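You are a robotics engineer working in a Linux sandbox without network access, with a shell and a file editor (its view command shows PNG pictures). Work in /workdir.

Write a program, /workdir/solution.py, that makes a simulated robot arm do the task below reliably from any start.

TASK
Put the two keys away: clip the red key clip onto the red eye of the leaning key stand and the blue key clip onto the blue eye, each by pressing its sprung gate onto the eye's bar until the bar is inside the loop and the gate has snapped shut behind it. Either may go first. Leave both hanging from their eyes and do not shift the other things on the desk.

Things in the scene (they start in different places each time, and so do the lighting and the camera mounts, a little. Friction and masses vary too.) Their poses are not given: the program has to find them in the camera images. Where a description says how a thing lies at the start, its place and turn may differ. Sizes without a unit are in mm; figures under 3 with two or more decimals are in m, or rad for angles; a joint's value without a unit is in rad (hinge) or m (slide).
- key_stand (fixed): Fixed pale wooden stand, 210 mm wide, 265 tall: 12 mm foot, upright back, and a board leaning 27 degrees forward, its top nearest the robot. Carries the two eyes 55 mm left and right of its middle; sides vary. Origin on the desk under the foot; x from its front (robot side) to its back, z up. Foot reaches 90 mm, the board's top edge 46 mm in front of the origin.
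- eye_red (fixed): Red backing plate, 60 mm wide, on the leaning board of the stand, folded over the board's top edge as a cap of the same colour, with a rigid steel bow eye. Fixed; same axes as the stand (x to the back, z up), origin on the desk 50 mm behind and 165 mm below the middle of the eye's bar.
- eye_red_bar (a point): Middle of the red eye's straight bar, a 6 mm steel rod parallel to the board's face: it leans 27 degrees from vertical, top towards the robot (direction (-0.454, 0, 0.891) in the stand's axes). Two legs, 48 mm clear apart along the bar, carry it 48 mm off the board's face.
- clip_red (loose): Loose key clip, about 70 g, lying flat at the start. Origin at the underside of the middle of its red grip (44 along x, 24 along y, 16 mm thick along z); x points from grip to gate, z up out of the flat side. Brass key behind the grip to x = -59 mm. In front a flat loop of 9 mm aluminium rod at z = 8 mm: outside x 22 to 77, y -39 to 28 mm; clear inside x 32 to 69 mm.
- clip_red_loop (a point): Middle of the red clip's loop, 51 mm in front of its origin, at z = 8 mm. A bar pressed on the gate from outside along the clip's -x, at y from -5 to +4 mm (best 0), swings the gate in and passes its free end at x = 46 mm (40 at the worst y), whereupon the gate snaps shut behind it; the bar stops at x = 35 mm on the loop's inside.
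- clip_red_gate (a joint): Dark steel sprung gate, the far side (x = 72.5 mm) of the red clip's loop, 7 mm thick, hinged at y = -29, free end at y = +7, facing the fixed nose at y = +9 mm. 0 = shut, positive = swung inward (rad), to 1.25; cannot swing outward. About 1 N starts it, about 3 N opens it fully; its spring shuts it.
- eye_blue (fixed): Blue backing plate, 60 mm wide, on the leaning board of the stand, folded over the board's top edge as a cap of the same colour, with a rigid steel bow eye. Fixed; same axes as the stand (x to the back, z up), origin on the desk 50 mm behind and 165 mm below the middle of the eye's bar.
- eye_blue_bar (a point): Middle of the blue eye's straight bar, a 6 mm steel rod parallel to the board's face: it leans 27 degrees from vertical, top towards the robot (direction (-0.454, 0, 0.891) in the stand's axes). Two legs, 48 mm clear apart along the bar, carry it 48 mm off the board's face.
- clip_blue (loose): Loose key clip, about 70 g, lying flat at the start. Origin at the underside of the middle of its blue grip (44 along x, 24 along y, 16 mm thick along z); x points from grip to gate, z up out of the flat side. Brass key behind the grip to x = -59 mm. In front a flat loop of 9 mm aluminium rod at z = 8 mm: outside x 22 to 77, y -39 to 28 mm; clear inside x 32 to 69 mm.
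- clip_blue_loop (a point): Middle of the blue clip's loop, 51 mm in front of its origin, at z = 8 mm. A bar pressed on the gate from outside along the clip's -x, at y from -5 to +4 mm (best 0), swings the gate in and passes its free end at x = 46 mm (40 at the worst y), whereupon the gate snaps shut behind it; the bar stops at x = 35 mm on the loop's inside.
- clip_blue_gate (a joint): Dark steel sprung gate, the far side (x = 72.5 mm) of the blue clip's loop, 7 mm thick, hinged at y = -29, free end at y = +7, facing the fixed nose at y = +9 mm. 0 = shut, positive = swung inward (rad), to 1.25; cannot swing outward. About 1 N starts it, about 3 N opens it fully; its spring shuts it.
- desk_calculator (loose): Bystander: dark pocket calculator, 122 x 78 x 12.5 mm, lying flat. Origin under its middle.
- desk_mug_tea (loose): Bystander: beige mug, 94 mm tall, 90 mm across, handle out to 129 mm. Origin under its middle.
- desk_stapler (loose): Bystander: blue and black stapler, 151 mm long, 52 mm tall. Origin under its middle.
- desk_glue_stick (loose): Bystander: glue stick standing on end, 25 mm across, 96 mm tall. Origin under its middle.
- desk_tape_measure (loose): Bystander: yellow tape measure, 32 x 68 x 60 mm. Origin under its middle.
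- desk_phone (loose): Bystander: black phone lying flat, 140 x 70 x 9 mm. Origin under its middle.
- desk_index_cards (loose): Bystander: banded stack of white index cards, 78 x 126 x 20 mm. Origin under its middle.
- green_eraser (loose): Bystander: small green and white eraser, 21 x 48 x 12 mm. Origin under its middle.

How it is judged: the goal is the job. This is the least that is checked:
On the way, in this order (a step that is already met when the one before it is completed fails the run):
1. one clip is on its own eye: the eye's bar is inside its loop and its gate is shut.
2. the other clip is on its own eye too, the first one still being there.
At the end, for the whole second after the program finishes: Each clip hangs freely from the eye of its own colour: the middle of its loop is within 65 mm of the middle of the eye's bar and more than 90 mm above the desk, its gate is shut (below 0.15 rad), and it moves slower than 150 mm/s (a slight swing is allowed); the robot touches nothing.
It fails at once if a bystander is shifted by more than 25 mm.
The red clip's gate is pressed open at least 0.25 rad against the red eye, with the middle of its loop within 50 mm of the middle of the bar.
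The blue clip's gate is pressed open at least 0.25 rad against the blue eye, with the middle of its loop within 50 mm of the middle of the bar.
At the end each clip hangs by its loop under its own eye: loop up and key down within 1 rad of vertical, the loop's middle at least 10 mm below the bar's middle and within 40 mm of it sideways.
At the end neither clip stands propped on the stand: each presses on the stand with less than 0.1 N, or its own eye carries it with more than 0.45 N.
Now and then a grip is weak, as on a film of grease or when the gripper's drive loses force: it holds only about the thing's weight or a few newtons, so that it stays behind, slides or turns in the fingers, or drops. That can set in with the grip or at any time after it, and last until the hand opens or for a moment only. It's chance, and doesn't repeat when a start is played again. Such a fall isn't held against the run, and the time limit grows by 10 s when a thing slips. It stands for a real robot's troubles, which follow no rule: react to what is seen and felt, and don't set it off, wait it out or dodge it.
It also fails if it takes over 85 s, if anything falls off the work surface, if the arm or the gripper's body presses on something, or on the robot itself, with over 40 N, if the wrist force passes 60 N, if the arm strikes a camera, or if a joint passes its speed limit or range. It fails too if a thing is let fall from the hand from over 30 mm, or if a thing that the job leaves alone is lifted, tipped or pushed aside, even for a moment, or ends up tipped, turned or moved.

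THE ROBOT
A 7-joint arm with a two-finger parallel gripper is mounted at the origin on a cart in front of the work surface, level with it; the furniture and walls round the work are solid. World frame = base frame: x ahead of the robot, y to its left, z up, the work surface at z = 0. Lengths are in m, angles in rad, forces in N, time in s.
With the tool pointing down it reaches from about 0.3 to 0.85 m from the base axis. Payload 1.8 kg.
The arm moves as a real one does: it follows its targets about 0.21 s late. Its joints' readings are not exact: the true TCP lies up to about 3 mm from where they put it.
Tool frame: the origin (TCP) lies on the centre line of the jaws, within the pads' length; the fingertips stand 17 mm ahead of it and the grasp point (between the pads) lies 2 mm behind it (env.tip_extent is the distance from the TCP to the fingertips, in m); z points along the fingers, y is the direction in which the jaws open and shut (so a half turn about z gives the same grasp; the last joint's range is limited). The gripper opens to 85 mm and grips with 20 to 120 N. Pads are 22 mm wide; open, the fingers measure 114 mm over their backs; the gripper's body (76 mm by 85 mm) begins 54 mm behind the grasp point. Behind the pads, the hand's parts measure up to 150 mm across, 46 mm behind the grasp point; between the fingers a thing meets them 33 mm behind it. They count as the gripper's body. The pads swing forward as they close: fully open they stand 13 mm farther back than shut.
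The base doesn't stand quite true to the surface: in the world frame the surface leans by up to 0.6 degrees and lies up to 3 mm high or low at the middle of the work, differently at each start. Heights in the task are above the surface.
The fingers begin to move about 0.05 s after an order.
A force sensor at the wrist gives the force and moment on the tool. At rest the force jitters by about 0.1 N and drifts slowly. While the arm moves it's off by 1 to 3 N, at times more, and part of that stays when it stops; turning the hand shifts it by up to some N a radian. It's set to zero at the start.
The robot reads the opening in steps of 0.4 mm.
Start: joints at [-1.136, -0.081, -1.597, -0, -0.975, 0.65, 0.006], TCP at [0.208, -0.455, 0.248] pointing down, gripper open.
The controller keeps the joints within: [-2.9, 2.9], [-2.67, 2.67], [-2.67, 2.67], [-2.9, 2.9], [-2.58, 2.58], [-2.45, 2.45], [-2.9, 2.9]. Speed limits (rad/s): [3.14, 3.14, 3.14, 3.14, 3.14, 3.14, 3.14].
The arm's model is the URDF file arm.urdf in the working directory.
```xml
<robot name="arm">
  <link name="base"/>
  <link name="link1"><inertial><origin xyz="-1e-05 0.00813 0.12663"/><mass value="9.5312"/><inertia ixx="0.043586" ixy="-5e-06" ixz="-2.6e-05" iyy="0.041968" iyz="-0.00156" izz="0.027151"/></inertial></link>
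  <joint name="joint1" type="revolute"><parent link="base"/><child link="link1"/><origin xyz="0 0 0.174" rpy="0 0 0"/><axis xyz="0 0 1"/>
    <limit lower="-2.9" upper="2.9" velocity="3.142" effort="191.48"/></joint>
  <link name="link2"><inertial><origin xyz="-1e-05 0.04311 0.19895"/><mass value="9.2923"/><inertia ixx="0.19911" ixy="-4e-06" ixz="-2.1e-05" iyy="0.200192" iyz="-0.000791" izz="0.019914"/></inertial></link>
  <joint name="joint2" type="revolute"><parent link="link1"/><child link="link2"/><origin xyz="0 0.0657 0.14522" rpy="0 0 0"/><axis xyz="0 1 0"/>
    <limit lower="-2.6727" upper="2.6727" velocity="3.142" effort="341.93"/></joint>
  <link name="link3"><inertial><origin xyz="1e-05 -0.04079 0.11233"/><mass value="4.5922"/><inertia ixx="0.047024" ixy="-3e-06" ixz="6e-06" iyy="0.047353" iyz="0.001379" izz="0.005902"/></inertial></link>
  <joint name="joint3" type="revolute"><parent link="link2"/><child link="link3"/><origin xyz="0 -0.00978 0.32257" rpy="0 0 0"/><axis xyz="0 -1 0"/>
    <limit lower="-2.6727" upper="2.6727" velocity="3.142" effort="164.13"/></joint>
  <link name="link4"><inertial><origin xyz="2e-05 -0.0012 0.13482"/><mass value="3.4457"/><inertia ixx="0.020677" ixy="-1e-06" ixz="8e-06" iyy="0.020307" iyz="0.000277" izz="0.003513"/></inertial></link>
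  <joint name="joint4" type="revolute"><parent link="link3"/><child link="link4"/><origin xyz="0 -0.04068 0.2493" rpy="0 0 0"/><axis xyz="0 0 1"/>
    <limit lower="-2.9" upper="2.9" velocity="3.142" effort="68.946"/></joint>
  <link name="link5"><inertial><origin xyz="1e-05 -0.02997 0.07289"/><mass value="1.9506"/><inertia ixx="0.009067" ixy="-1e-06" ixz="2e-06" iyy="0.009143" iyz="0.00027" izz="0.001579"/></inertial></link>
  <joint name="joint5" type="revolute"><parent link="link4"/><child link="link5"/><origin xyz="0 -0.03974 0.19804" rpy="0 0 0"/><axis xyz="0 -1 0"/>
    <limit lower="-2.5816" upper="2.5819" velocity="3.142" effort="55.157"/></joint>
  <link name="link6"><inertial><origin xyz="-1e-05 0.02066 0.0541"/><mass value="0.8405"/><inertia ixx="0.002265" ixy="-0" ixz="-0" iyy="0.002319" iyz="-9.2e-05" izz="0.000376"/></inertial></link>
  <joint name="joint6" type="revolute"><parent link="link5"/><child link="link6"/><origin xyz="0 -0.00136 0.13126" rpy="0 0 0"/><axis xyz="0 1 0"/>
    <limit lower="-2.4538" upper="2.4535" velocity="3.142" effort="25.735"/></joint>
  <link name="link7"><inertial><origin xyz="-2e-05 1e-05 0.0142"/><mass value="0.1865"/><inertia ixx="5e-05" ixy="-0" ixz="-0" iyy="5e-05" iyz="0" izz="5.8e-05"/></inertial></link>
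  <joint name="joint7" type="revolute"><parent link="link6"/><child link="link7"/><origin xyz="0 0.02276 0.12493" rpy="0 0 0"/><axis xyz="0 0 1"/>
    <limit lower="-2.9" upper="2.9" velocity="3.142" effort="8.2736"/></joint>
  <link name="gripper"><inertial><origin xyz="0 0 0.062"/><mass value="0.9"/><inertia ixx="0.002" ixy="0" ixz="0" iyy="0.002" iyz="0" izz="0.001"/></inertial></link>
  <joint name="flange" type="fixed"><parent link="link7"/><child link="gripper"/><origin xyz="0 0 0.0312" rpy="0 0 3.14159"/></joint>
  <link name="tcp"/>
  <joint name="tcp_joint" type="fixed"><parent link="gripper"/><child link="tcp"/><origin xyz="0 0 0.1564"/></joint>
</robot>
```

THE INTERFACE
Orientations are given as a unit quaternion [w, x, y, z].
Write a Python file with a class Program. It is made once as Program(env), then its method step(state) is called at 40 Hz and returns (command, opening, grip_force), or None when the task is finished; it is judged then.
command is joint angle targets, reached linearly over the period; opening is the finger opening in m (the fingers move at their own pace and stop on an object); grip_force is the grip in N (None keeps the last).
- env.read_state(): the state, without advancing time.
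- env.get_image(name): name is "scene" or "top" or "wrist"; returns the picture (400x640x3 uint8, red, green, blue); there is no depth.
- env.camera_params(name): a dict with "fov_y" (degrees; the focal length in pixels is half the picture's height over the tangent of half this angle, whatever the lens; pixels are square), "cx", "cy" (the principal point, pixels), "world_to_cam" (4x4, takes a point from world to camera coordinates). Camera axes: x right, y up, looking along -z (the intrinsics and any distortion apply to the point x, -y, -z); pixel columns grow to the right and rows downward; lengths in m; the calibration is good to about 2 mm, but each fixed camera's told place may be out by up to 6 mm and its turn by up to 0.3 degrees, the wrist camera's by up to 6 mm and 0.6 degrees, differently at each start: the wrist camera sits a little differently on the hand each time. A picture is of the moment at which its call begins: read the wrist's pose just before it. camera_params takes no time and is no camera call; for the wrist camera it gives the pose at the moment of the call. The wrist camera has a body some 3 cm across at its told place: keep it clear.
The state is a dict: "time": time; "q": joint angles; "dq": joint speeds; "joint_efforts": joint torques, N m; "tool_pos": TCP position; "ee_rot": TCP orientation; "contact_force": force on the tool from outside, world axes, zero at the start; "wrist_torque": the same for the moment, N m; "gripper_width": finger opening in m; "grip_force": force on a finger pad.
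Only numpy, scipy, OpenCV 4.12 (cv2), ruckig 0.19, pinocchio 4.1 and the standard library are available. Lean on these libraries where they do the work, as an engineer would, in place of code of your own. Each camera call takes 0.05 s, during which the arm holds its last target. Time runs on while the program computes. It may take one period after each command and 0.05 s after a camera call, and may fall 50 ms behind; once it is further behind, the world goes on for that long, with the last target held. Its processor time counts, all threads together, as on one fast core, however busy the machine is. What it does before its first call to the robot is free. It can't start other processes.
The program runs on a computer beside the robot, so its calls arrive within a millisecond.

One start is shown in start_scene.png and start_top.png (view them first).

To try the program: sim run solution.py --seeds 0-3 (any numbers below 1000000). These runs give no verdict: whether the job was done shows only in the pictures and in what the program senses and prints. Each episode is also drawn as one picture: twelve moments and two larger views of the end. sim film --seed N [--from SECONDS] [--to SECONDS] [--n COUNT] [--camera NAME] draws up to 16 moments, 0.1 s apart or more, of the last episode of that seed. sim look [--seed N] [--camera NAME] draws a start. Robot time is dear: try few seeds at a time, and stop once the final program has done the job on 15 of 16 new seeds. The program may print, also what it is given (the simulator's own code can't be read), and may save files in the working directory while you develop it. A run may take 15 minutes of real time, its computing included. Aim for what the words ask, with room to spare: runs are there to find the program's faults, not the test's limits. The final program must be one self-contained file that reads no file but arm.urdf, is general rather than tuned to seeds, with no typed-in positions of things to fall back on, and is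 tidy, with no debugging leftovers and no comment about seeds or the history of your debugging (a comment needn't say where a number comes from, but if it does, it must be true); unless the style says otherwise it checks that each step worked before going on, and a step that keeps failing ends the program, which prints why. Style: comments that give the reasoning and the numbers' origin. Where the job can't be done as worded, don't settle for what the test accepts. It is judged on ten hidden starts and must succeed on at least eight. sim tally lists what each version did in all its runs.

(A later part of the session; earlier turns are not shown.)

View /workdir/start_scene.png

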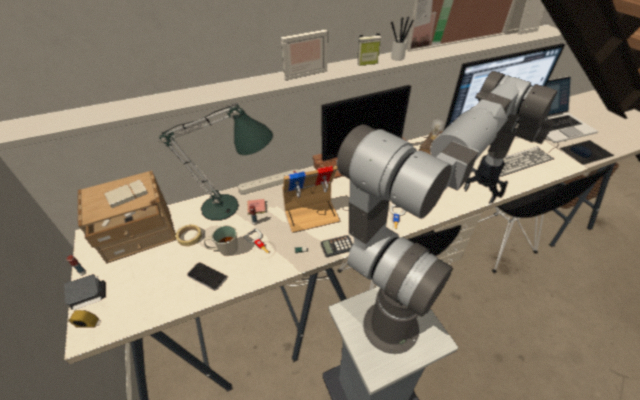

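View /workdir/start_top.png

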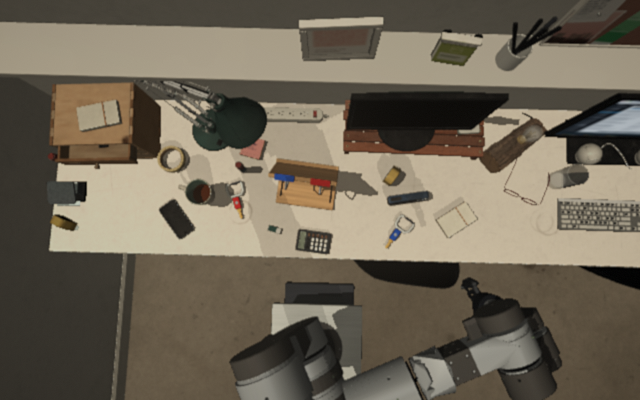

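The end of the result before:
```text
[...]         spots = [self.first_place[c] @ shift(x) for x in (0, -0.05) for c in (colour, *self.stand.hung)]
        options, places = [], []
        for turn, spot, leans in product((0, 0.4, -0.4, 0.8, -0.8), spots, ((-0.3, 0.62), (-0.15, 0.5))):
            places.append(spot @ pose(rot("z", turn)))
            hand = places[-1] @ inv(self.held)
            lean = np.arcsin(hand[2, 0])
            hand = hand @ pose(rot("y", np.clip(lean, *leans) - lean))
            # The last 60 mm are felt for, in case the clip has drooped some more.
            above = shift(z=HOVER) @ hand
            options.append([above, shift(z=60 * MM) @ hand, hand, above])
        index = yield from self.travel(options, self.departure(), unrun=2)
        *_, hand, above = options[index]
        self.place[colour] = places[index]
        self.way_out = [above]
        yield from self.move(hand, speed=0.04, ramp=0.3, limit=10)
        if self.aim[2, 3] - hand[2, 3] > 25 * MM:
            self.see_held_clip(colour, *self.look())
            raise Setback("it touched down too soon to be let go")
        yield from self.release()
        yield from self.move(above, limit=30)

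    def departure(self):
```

```bash
cd /workdir && cat -n solution.py | sed -n 1,420p
```

```bash
cd /workdir && cat -n solution.py | sed -n 420,790p
```

```bash
cd /workdir && cat -n solution.py | sed -n 790,1200p; cat dev/ed.py
```

```text
     1	"""Clip the red and the blue key clip onto the eyes of the leaning key stand.
     2	
     3	The top camera gives rough places. The wrist camera gives exact ones, by fitting
     4	outline models of the stand and of a clip to its pictures. The clip in the hand and
     5	the eye are measured by that one camera, so its mounting error (up to 6 mm) drops out
     6	of their relative position, which has to be right to about 4 mm.
     7	
     8	For each clip: take it from above with the camera over the loop, lean the hand to match
     9	the board, press the gate onto the bar until it snaps shut, swing the key down until the
    10	clip nearly hangs, lower it into the eye's bottom corner and let go. Each step is checked.
    11	A clip that has shifted too far in the fingers is laid down and taken again; one that has
    12	dropped is searched for and taken again.
    13	
    14	Frames (lengths in m, except where multiplied by MM):
    15	  stand  on the desk under the foot; x to the back, z up.
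    16	  board  midway between the two bars; x into the board, z up along the bars.
    17	  clip   middle of the grip; x to the gate, z out of whichever flat side is uppermost.
    18	  hand   the TCP; z along the fingers, x towards the camera.
    19	"""
    20	from collections import deque, namedtuple
    21	from itertools import islice, product
    22	
    23	import cv2
    24	import numpy as np
    25	import pinocchio as pin
    26	from scipy.ndimage import convolve1d, gaussian_filter1d
    27	
    28	MM = 1e-3
    29	PERIOD = 1 / 40
    30	COLOURS = ("red", "blue")
    31	inv, norm = np.linalg.inv, np.linalg.norm
    32	
    33	
    34	class Failure(Exception):
    35	    """The job cannot go on; the program ends and prints why."""
    36	
    37	
    38	class Setback(Exception):
    39	    """This try at a clip has failed; another may work."""
    40	
    41	
    42	# ---------------------------------------------------------------------- geometry
    43	
    44	def rot(axis, angle):
    45	    return pin.exp3(angle * np.eye(3)["xyz".index(axis)])
    46	
    47	
    48	def pose(rotation=np.eye(3), position=(0, 0, 0)):
    49	    matrix = np.eye(4)
    50	    matrix[:3, :3], matrix[:3, 3] = rotation, position
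    51	    return matrix
    52	
    53	
    54	def shift(x=0.0, y=0.0, z=0.0):
    55	    return pose(position=(x, y, z))
    56	
    57	
    58	def apply(matrix, points):
    59	    return np.asarray(points) @ matrix[:3, :3].T + matrix[:3, 3]
    60	
    61	
    62	def carried(matrix, balls):
    63	    """Balls, as rows of (x, y, z, radius), moved by a pose."""
    64	    return np.c_[apply(matrix, balls[:, :3]), balls[:, 3]]
    65	
    66	
    67	def wrap(angle):
    68	    return (angle + np.pi) % (2 * np.pi) - np.pi
    69	
    70	
    71	def azimuth(vector):
    72	    return np.arctan2(vector[1], vector[0])
    73	
    74	
    75	def hand_rotation(heading, pitch=0.0):
    76	    """Fingers down, camera towards `heading`, then the fingers raised that way by `pitch`."""
    77	    return rot("z", heading) @ rot("y", -pitch) @ rot("x", np.pi)
    78	
    79	
    80	def placed(rotation, hand_point, world_point):
    81	    """The hand pose with this rotation that puts a point of the hand on a world point."""
    82	    return pose(rotation, world_point - rotation @ hand_point)
    83	
    84	
    85	# From the task description.
    86	LEAN = np.radians(27)
    87	BOARD_IN_STAND = pose(rot("y", -LEAN), (-50 * MM, 0, 165 * MM))
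    88	EYE_Y = 55 * MM
    89	LEG_Z = 27 * MM             # 48 mm clear between legs of 6 mm rod
    90	GATE_X = 72.5 * MM
    91	GRIP_HALF_THICKNESS = 8 * MM
    92	TIP_Z = 17 * MM
    93	
    94	# Measured by fitting wrist pictures, in mm: the caps and plates in the board frame,
    95	# and the corners of the loop's centre line in the clip frame, from nose to hinge.
    96	CAP_FRONT, CAP_BACK, CAP_TOP, PLATE_BOTTOM, CHAMFER = 45, 64, 75.6, -52, 5.3
    97	LOOP_CORNERS = [(72.5, 13.2), (70.9, 19.3), (62.3, 23.5), (36, 21.5), (27, 12),
    98	                (27, -23), (38, -33), (64.2, -34.5), (72.5, -30.8)]
    99	CAPS_IN_BOARD = np.array([(CAP_FRONT + CAP_BACK) / 2, 0, CAP_TOP]) * MM
   100	
   101	
   102	# ------------------------------------------------------------------------ vision
   103	
   104	# In recorded pictures, right clip poses matched over 0.83 of their samples and wrong ones
   105	# mostly under 0.65. The stand scores lower, as hanging clips hide parts of it.
   106	GOOD_FIT, SURE_FIT, GOOD_STAND_FIT = 0.7, 0.85, 0.62
   107	
   108	Blob = namedtuple("Blob", "centre axis length width strength")
   109	Fit = namedtuple("Fit", "pose quality seen matched outline")
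   110	
   111	
   112	class View:
   113	    """One picture with its camera model. Colours are kept as logarithms, in which a
   114	    shadow changes only the brightness and leaves the two tints alone."""
   115	
   116	    def __init__(self, image, params, white=None):
   117	        self.to_camera = np.diag([1.0, -1, -1, 1]) @ np.asarray(params["world_to_cam"])
   118	        self.origin = inv(self.to_camera)[:3, 3]
   119	        self.size = np.array(image.shape[1::-1])
   120	        self.focal = image.shape[0] / 2 / np.tan(np.radians(params["fov_y"]) / 2)
   121	        self.principal = np.array([params["cx"], params["cy"]])
   122	        if white is None:   # the pale desk is the brightest quarter of a top picture
   123	            pixels = image[::4, ::4].reshape(-1, 3)
   124	            brightness = pixels.sum(1)
   125	            white = np.median(pixels[brightness >= np.percentile(brightness, 75)], axis=0)
   126	        self.white = white
   127	        balanced = image.astype(np.float32) * (white.mean() / white).astype(np.float32)
   128	        # The offset keeps the noise in near-black pixels from looking like colour.
   129	        r, g, b = cv2.split(np.log(cv2.GaussianBlur(balanced, (0, 0), 0.7) + 16))
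   130	        # r - 2g + b is high for red but not for wood, brass or tea, which lack blue.
   131	        self.tint = {"red": r - 2 * g + b, "blue": b - r}
   132	        self.features = cv2.merge([(r + g + b) / 3, 1.5 * (b - r), r - 2 * g + b])
   133	
   134	    def project(self, points):
   135	        """Pixels and depths of world points."""
   136	        local = apply(self.to_camera, points)
   137	        depth = np.maximum(local[..., 2], 0.01)
   138	        return self.principal + self.focal * local[..., :2] / depth[..., None], depth
   139	
   140	    def on_plane(self, pixels, plane):
   141	        """Where the pixels' rays meet the x-y plane of a frame, in that frame."""
   142	        camera = inv(self.to_camera @ plane)
   143	        rays = np.c_[(pixels - self.principal) / self.focal, np.ones(len(pixels))]
   144	        rays = rays @ camera[:3, :3].T
   145	        return camera[:2, 3] - rays[:, :2] * camera[2, 3] / rays[:, 2:]
   146	
   147	    def blobs(self, colour, plane, length, width):
   148	        """Patches of a colour that are about this big if they lie in `plane`, best first.
   149	        Glare and shade change a patch's tint, so several thresholds are tried."""
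   150	        found = []
   151	        for threshold in (0.25, 0.4, 0.6, 0.85):
   152	            mask = (self.tint[colour] > threshold).astype(np.uint8)
   153	            for contour in cv2.findContours(mask, cv2.RETR_EXTERNAL, cv2.CHAIN_APPROX_NONE)[0]:
   154	                if len(contour) < 14:
   155	                    continue
   156	                corner, extent = np.split(np.array(cv2.boundingRect(contour)), 2)
   157	                filled = np.zeros(extent[::-1], np.uint8)
   158	                cv2.fillPoly(filled, [contour - corner], 1)     # takes in the grip's rivet
   159	                pixels = np.argwhere(filled)[:, ::-1] + corner
   160	                points = self.on_plane(pixels, plane)
   161	                variances, axes = np.linalg.eigh(np.cov(points.T))
   162	                sides = np.sqrt(12 * np.maximum(variances, 1e-9))[::-1]
   163	                misfit = np.abs(np.log(sides / (length, width)))
   164	                if misfit[0] < 0.4 and misfit[1] < 0.6:
   165	                    strength = np.median(self.tint[colour][pixels[:, 1], pixels[:, 0]])
   166	                    blob = Blob(points.mean(0), axes[:, 1], *sides, strength)
   167	                    found.append((misfit[0] + misfit[1] / 2 - strength / 2, blob))
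   168	        distinct = []
   169	        for _, blob in sorted(found, key=lambda item: item[0]):
   170	            if all(norm(blob.centre - other.centre) > width for other in distinct):
   171	                distinct.append(blob)
   172	        return distinct
   173	
   174	
   175	class Outline:
   176	    """Sample points along a thing's rods and edges. Each line is (name, from, to, radius,
   177	    facing), in mm. An edge has radius 0 and shows only from the side it is facing."""
   178	
   179	    def __init__(self, lines):
   180	        rows = []
   181	        for name, start, end, radius, facing in lines:
   182	            start, span = np.array(start, float), np.subtract(end, start)
   183	            count = max(1, int(norm(span) / 3.5))
   184	            for fraction in (np.arange(count) + 1) / (count + 1):
   185	                rows.append((name, (start + fraction * span) * MM, span / norm(span),
   186	                             radius * MM, facing or (0, 0, 0)))
   187	        self.names, self.points, self.tangents, self.radii, self.facing = map(np.array, zip(*rows))
   188	
   189	    def balls(self, where):
   190	        """The rods as rows of (x, y, z, radius), for hiding what lies behind them."""
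   191	        rods = self.radii > 0
   192	        return np.c_[apply(where, self.points[rods]), self.radii[rods]]
   193	
   194	
   195	def clip_outline(side):
   196	    """side is 1 for a clip the right way up, -1 for one that has turned over in a fall."""
   197	    corners = [(x, side * y, 0) for x, y in LOOP_CORNERS]
   198	    lines = [("loop", a, b, 4.5, None) for a, b in zip(corners, corners[1:])]
   199	    lines.append(("gate", (GATE_X / MM, side * 5, 0), (GATE_X / MM, side * -26, 0), 3.5, None))
   200	    # The grip's edges are rounded, so its outline lies a little inside its box.
   201	    lines += [("grip", (-19, y, 7.5), (19, y, 7.5), 0, None) for y in (-11.5, 11.5)]
   202	    lines.append(("grip", (-20.5, -10, 7), (-20.5, 10, 7), 0, None))
   203	    return Outline(lines)
   204	
   205	
   206	def stand_outline():
   207	    lines, up, front, leg = [], (0, 0, 1), (-1, 0, 0), LEG_Z / MM
   208	    for y in (EYE_Y / MM, -EYE_Y / MM):
   209	        bow = [(39, y, leg), (CHAMFER, y, leg), (0, y, leg - CHAMFER),
   210	               (0, y, CHAMFER - leg), (CHAMFER, y, -leg), (39, y, -leg)]
   211	        lines += [("eye", a, b, 3, None) for a, b in zip(bow, bow[1:])]
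   212	        left, right = y + 30, y - 30
   213	        for x in (CAP_FRONT, CAP_BACK):
   214	            lines.append(("cap", (x, left, CAP_TOP), (x, right, CAP_TOP), 0, up))
   215	        for edge in (left, right):
   216	            lines.append(("cap", (CAP_FRONT, edge, CAP_TOP), (CAP_BACK, edge, CAP_TOP), 0, up))
   217	            lines.append(("plate", (CAP_FRONT, edge, PLATE_BOTTOM), (CAP_FRONT, edge, 40), 0, front))
   218	        lines.append(("plate", (CAP_FRONT, left, PLATE_BOTTOM), (CAP_FRONT, right, PLATE_BOTTOM),
   219	                      0, front))
   220	    return Outline(lines)
   221	
   222	
   223	CLIP_OUTLINES = {side: clip_outline(side) for side in (1, -1)}
   224	STAND_OUTLINE = stand_outline()
   225	TRIAL_STEPS = np.vstack([np.zeros(6), np.random.default_rng(0).standard_normal((1500, 6))])
   226	
   227	
   228	def visible_samples(view, outline, where, occluders):
   229	    points = apply(where, outline.points)
   230	    pixels, depth = view.project(points)
   231	    half = view.focal * outline.radii / depth
   232	    sight = apply(inv(where), view.origin) - outline.points
   233	    sight /= norm(sight, axis=1, keepdims=True)
   234	    seen = (pixels > half[:, None] + 3).all(1) & (pixels < view.size - half[:, None] - 4).all(1)
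   235	    seen &= np.abs((sight * outline.tangents).sum(1)) < 0.95     # not end on
   236	    seen &= ~outline.facing.any(1) | ((sight * outline.facing).sum(1) > 0.25)
   237	    balls = np.vstack([outline.balls(where), *occluders])
   238	    centres, ball_depth = view.project(balls[:, :3])
   239	    overlap = (norm(pixels[:, None] - centres, axis=2)
   240	               < half[:, None] + view.focal * balls[:, 3] / ball_depth + 1)
   241	    # 10 mm nearer, so that a rod is not hidden by its own next samples.
   242	    return seen & ~(overlap & (ball_depth < depth[:, None] - 10 * MM)).any(1)
   243	
   244	
   245	def edge_profiles(view, outline, where, seen, reach_for):
   246	    """Edge strength across each sample, and the pixels it moves that way per step of the
   247	    pose. A rod scores only where both of its sides show, which a shadow's edge does not."""
   248	    local = outline.points[seen]
   249	    pixels, depth = view.project(apply(where, local))
   250	    along = view.project(apply(where, local + MM * outline.tangents[seen]))[0] - pixels
   251	    along /= norm(along, axis=1, keepdims=True)
   252	    across = along[:, ::-1] * (1, -1)
   253	    slant = ((pixels - view.principal) * across).sum(1) / view.focal
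   254	    scale = view.focal / depth
   255	    gradient = (scale[:, None] * np.c_[across, -slant]) @ (view.to_camera @ where)[:3, :3]
   256	    jacobian = np.c_[gradient, np.cross(local, gradient)]
   257	
   258	    reach = reach_for(jacobian)
   259	    offsets = np.arange(-reach - 1, reach + 2)
   260	    half = scale * outline.radii[seen] * np.hypot(1, slant)
   261	    sides = []
   262	    for sign in (-1, 1):
   263	        line = pixels[:, None] + (offsets + sign * half[:, None])[..., None] * across[:, None]
   264	        values = sum(cv2.remap(view.features, (line + step * along[:, None]).astype(np.float32),
   265	                               None, cv2.INTER_LINEAR, borderMode=cv2.BORDER_REPLICATE)
   266	                     for step in (-2, 0, 2)) / 3
   267	        sides.append(norm(values[:, 2:] - values[:, :-2], axis=2))
   268	    return np.sqrt(sides[0] * sides[1]), jacobian, reach
   269	
   270	
   271	def fit_outline(view, outline, guess, spread, occluders=()):
   272	    """Fit a pose to the picture. `spread` is the guess's uncertainty along and about its own
   273	    axes. Trial poses first vote on where the edges are, which gets past shadows and clutter;
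   274	    robust least squares then finishes. Quality is the share of samples found on an edge."""
   275	    where, spread = guess, np.asarray(spread)
   276	    seen = visible_samples(view, outline, where, occluders)
   277	    if seen.sum() < 8:
   278	        return Fit(guess, 0.0, seen, seen & False, outline)
   279	    rows = np.arange(seen.sum())
   280	
   281	    def moved(step):
   282	        return where @ pose(pin.exp3(step[3:]), step[:3])
   283	
   284	    for shrink in (1, 0.4, 0.15):
   285	        steps = TRIAL_STEPS * spread * shrink
   286	        strength, jacobian, reach = edge_profiles(
   287	            view, outline, where, seen,
   288	            lambda j: int(np.clip(3 * norm(j * spread * shrink, axis=1).mean(), 4, 45)))
   289	        votes = gaussian_filter1d(strength / (strength + 0.15), reach / 14, axis=1)
   290	        columns = np.clip(np.rint(steps @ jacobian.T) + reach, 0, 2 * reach).astype(int)
   291	        score = votes[rows, columns].mean(1) - 0.002 * shrink * (TRIAL_STEPS ** 2).sum(1)
   292	        where = moved(steps[score.argmax()])
   293	
   294	    for _ in range(3):
   295	        strength, jacobian, reach = edge_profiles(view, outline, where, seen, lambda j: 4)
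   296	        nearness = np.exp(-0.5 * (np.arange(1 - reach, reach) / 3) ** 2)
   297	        peak = (strength[:, 1:-1] * nearness).argmax(1) + 1
   298	        before, at, after = (strength[rows, peak + k] for k in (-1, 0, 1))
   299	        offset = peak - reach + np.clip(
   300	            (before - after) / np.minimum(2 * (before - 2 * at + after), -1e-6), -1, 1)
   301	        found = at > 0.1        # weaker edges are mostly wood grain and noise
   302	        change = inv(guess) @ where
   303	        drift, step = np.r_[change[:3, 3], pin.log3(change[:3, :3])], np.zeros(6)
   304	        for _ in range(3):
   305	            weighted = jacobian.T * found / (1 + (offset - jacobian @ step) ** 2)
   306	            step = np.linalg.solve(weighted @ jacobian + np.diag(spread ** -2.0),
   307	                                   weighted @ offset - drift / spread ** 2)
   308	        where = moved(step)
   309	    matched = seen.copy()
   310	    matched[seen] = found & (np.abs(offset - jacobian @ step) < 1.2)
   311	    return Fit(where, matched.sum() / seen.sum(), seen, matched, outline)
   312	
   313	
   314	def find_caps(view):
   315	    """A rough board pose from the pair of coloured caps, and the y of the red eye."""
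   316	    caps_in_stand = apply(BOARD_IN_STAND, CAPS_IN_BOARD)
   317	    plane = shift(z=caps_in_stand[2])
   318	    best, least = None, np.inf
   319	    for red, blue in product(*(view.blobs(c, plane, 60 * MM, 19 * MM) for c in COLOURS)):
   320	        gap = norm(red.centre - blue.centre)
   321	        line = (red.centre - blue.centre) / gap
   322	        misfit = abs(np.log(gap / (2 * EYE_Y))) + 2 - abs(line @ red.axis) - abs(line @ blue.axis)
   323	        if misfit < min(least, 0.25):
   324	            best, least = (red, blue, gap, line), misfit
   325	    if best is None:
   326	        return None
   327	    red, blue, gap, line = best
   328	    middle = np.r_[(red.centre + blue.centre) / 2, caps_in_stand[2]]
   329	    if view.origin[2] < 0.6:    # from close by, the caps' spacing tells their distance best
   330	        middle = view.origin + (middle - view.origin) * 2 * EYE_Y / gap
   331	    red_side = np.sign(np.array([-middle[1], middle[0]]) @ line)    # the front faces the robot
   332	    stand = placed(rot("z", azimuth(red_side * line) - np.pi / 2), caps_in_stand, middle)
   333	    return stand @ BOARD_IN_STAND, red_side * EYE_Y
   334	
   335	
   336	def find_grip(view, colour, board):
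   337	    """A rough pose of a lying clip from a distant camera: its grip, and which end is brass."""
   338	    plane = shift(z=2 * GRIP_HALF_THICKNESS)
   339	    plates = view.project(apply(board, [CAPS_IN_BOARD + (0, y, 0) for y in (EYE_Y, -EYE_Y)]))[0]
   340	    for blob in view.blobs(colour, plane, 44 * MM, 24 * MM):
   341	        centre, axis = np.r_[blob.centre, GRIP_HALF_THICKNESS], np.r_[blob.axis, 0]
   342	        on_cap = norm(view.on_plane(plates, plane) - blob.centre, axis=1).min() < 25 * MM
   343	        if on_cap or not 0.25 < norm(centre) < 0.8:
   344	            continue
   345	        reaches = np.linspace(30, 52, 6)[:, None] * MM * axis
   346	        ends = view.project(centre + np.array([reaches, -reaches]))[0].astype(np.float32)
   347	        blueness = cv2.remap(view.tint["blue"], ends, None, cv2.INTER_LINEAR).mean(1)
   348	        if abs(blueness[0] - blueness[1]) > 0.12:
   349	            return pose(rot("z", azimuth(axis * np.sign(blueness[0] - blueness[1]))), centre)
   350	    return None
   351	
   352	
   353	def find_clip(view, colour, planes, spread, within, directions=(1,), sides=(1, -1), occluders=()):
   354	    """The best fit, or None, of a clip that lies about in one of the given frames' x-y
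   355	    planes, `within` some distance of its origin."""
   356	    best = None
   357	    for plane in planes:
   358	        grips = view.blobs(colour, plane @ shift(z=6 * MM), 46 * MM, 24 * MM)
   359	        for blob in [grip for grip in grips if norm(grip.centre) < within][:3]:
   360	            for direction, side in product(directions, sides):
   361	                axis = blob.axis * direction * np.copysign(1, blob.axis[0])
   362	                guess = plane @ pose(rot("z", azimuth(axis)), (*blob.centre, 0))
   363	                fit = fit_outline(view, CLIP_OUTLINES[side], guess, spread, occluders)
   364	                if fit.seen.mean() > 0.6 and fit.quality > (best.quality if best else GOOD_FIT):
   365	                    best = fit
   366	        if best and best.quality > SURE_FIT:
   367	            break
   368	    return best
   369	
   370	
   371	def gate_is_shut(fit):
   372	    gate = fit.seen & (fit.outline.names == "gate")
   373	    return gate.sum() >= 2 and fit.matched[gate].mean() >= 0.6
   374	
   375	
   376	def uncertainty(x, y, z, about_x, about_y, about_z):
   377	    """A spread for fit_outline from mm and degrees."""
   378	    return np.r_[np.array([x, y, z]) * MM, np.radians([about_x, about_y, about_z])]
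   379	
   380	
   381	# ---------------------------------------------------------------------- planning
   382	
   383	# Balls (x, y, z, radius) in mm. The hand's are from the task's figures; the camera's
   384	# is at its told place, 15 mm in radius plus the 6 mm it may be out.
   385	HAND_BALLS = MM * np.array(
   386	    [(71, 0, -125, 22)] + [(0, 0, z, 45) for z in (-95, -130, -170, -210, -250, -290)]
   387	    + [(0, side * y, z, radius) for side in (1, -1)
   388	       for y, z, radius in ((28, 2, 12), (35, -25, 16), (52, -52, 20), (25, -70, 28))])
   389	CLIP_BALLS = MM * np.array([(x, y, 0, 8) for x in (30, 50, 70) for y in (-32, 0, 32)]
   390	                           + [(-52, 0, 0, 8)])
   391	# The arm's housings by joint, sized from the start pictures: those that the wrist
   392	# could run into when it comes close to the base, and the wrist's own.
   393	BASE_BALLS = {1: [(0, 0, z, 85) for z in (-120, -40, 40)],
   394	              2: [(0, y, 0, 95) for y in (-130, -70, -10, 50)]
   395	              + [(0, 45, z, 60) for z in (100, 160, 220, 280)]}
   396	WRIST_BALLS = {5: [(0, y, 0, 62) for y in (-40, 20, 85)],
   397	               6: [(0, y, 0, 55) for y in (-50, 0, 50)]
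   398	               + [(0, 23, z, 45) for z in (70, 140, 210)],
   399	               7: [(-71, 0, 63, 22)]}       # the camera
   400	# The fixed furniture at the back overhangs the desk. By the two fixed cameras' pictures the
   401	# nearest piece, the lamp's shade, comes to about x = 0.61 at z = 0.38 and falls back below
   402	# that. This is the arm's limit of reach up there.
   403	OVERHANG_X, OVERHANG_Z = 0.595, 0.34
   404	WRIST_LENGTH = 0.3125       # joint 6 to the TCP, from the URDF
   405	JOINT_LIMITS = np.array([2.9, 2.67, 2.67, 2.9, 2.58, 2.45, 2.9]) - 0.05
   406	
   407	Path = namedtuple("Path", "joints positions")
   408	
   409	
   410	def between(start, goal, vias=()):
   411	    """Hand poses from start to goal through the via points, at most 12 mm and 0.05 rad apart.
   412	    Headings are taken relative to the arm's reach, so that joint 7 stays off its stops."""
   413	    def heading(hand):
   414	        reach = azimuth(hand[:3, 3])
   415	        return reach + wrap(azimuth(hand[:3, 1]) + np.pi / 2 - reach)
   416	
   417	    turn = heading(goal) - heading(start)
   418	    tilt = pin.log3(start[:3, :3].T @ rot("z", -turn) @ goal[:3, :3])
   419	    corners = np.array([start[:3, 3], *vias, goal[:3, 3]])
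   420	    along = np.r_[0, np.cumsum(norm(np.diff(corners, axis=0), axis=1) + 1e-9)]
```

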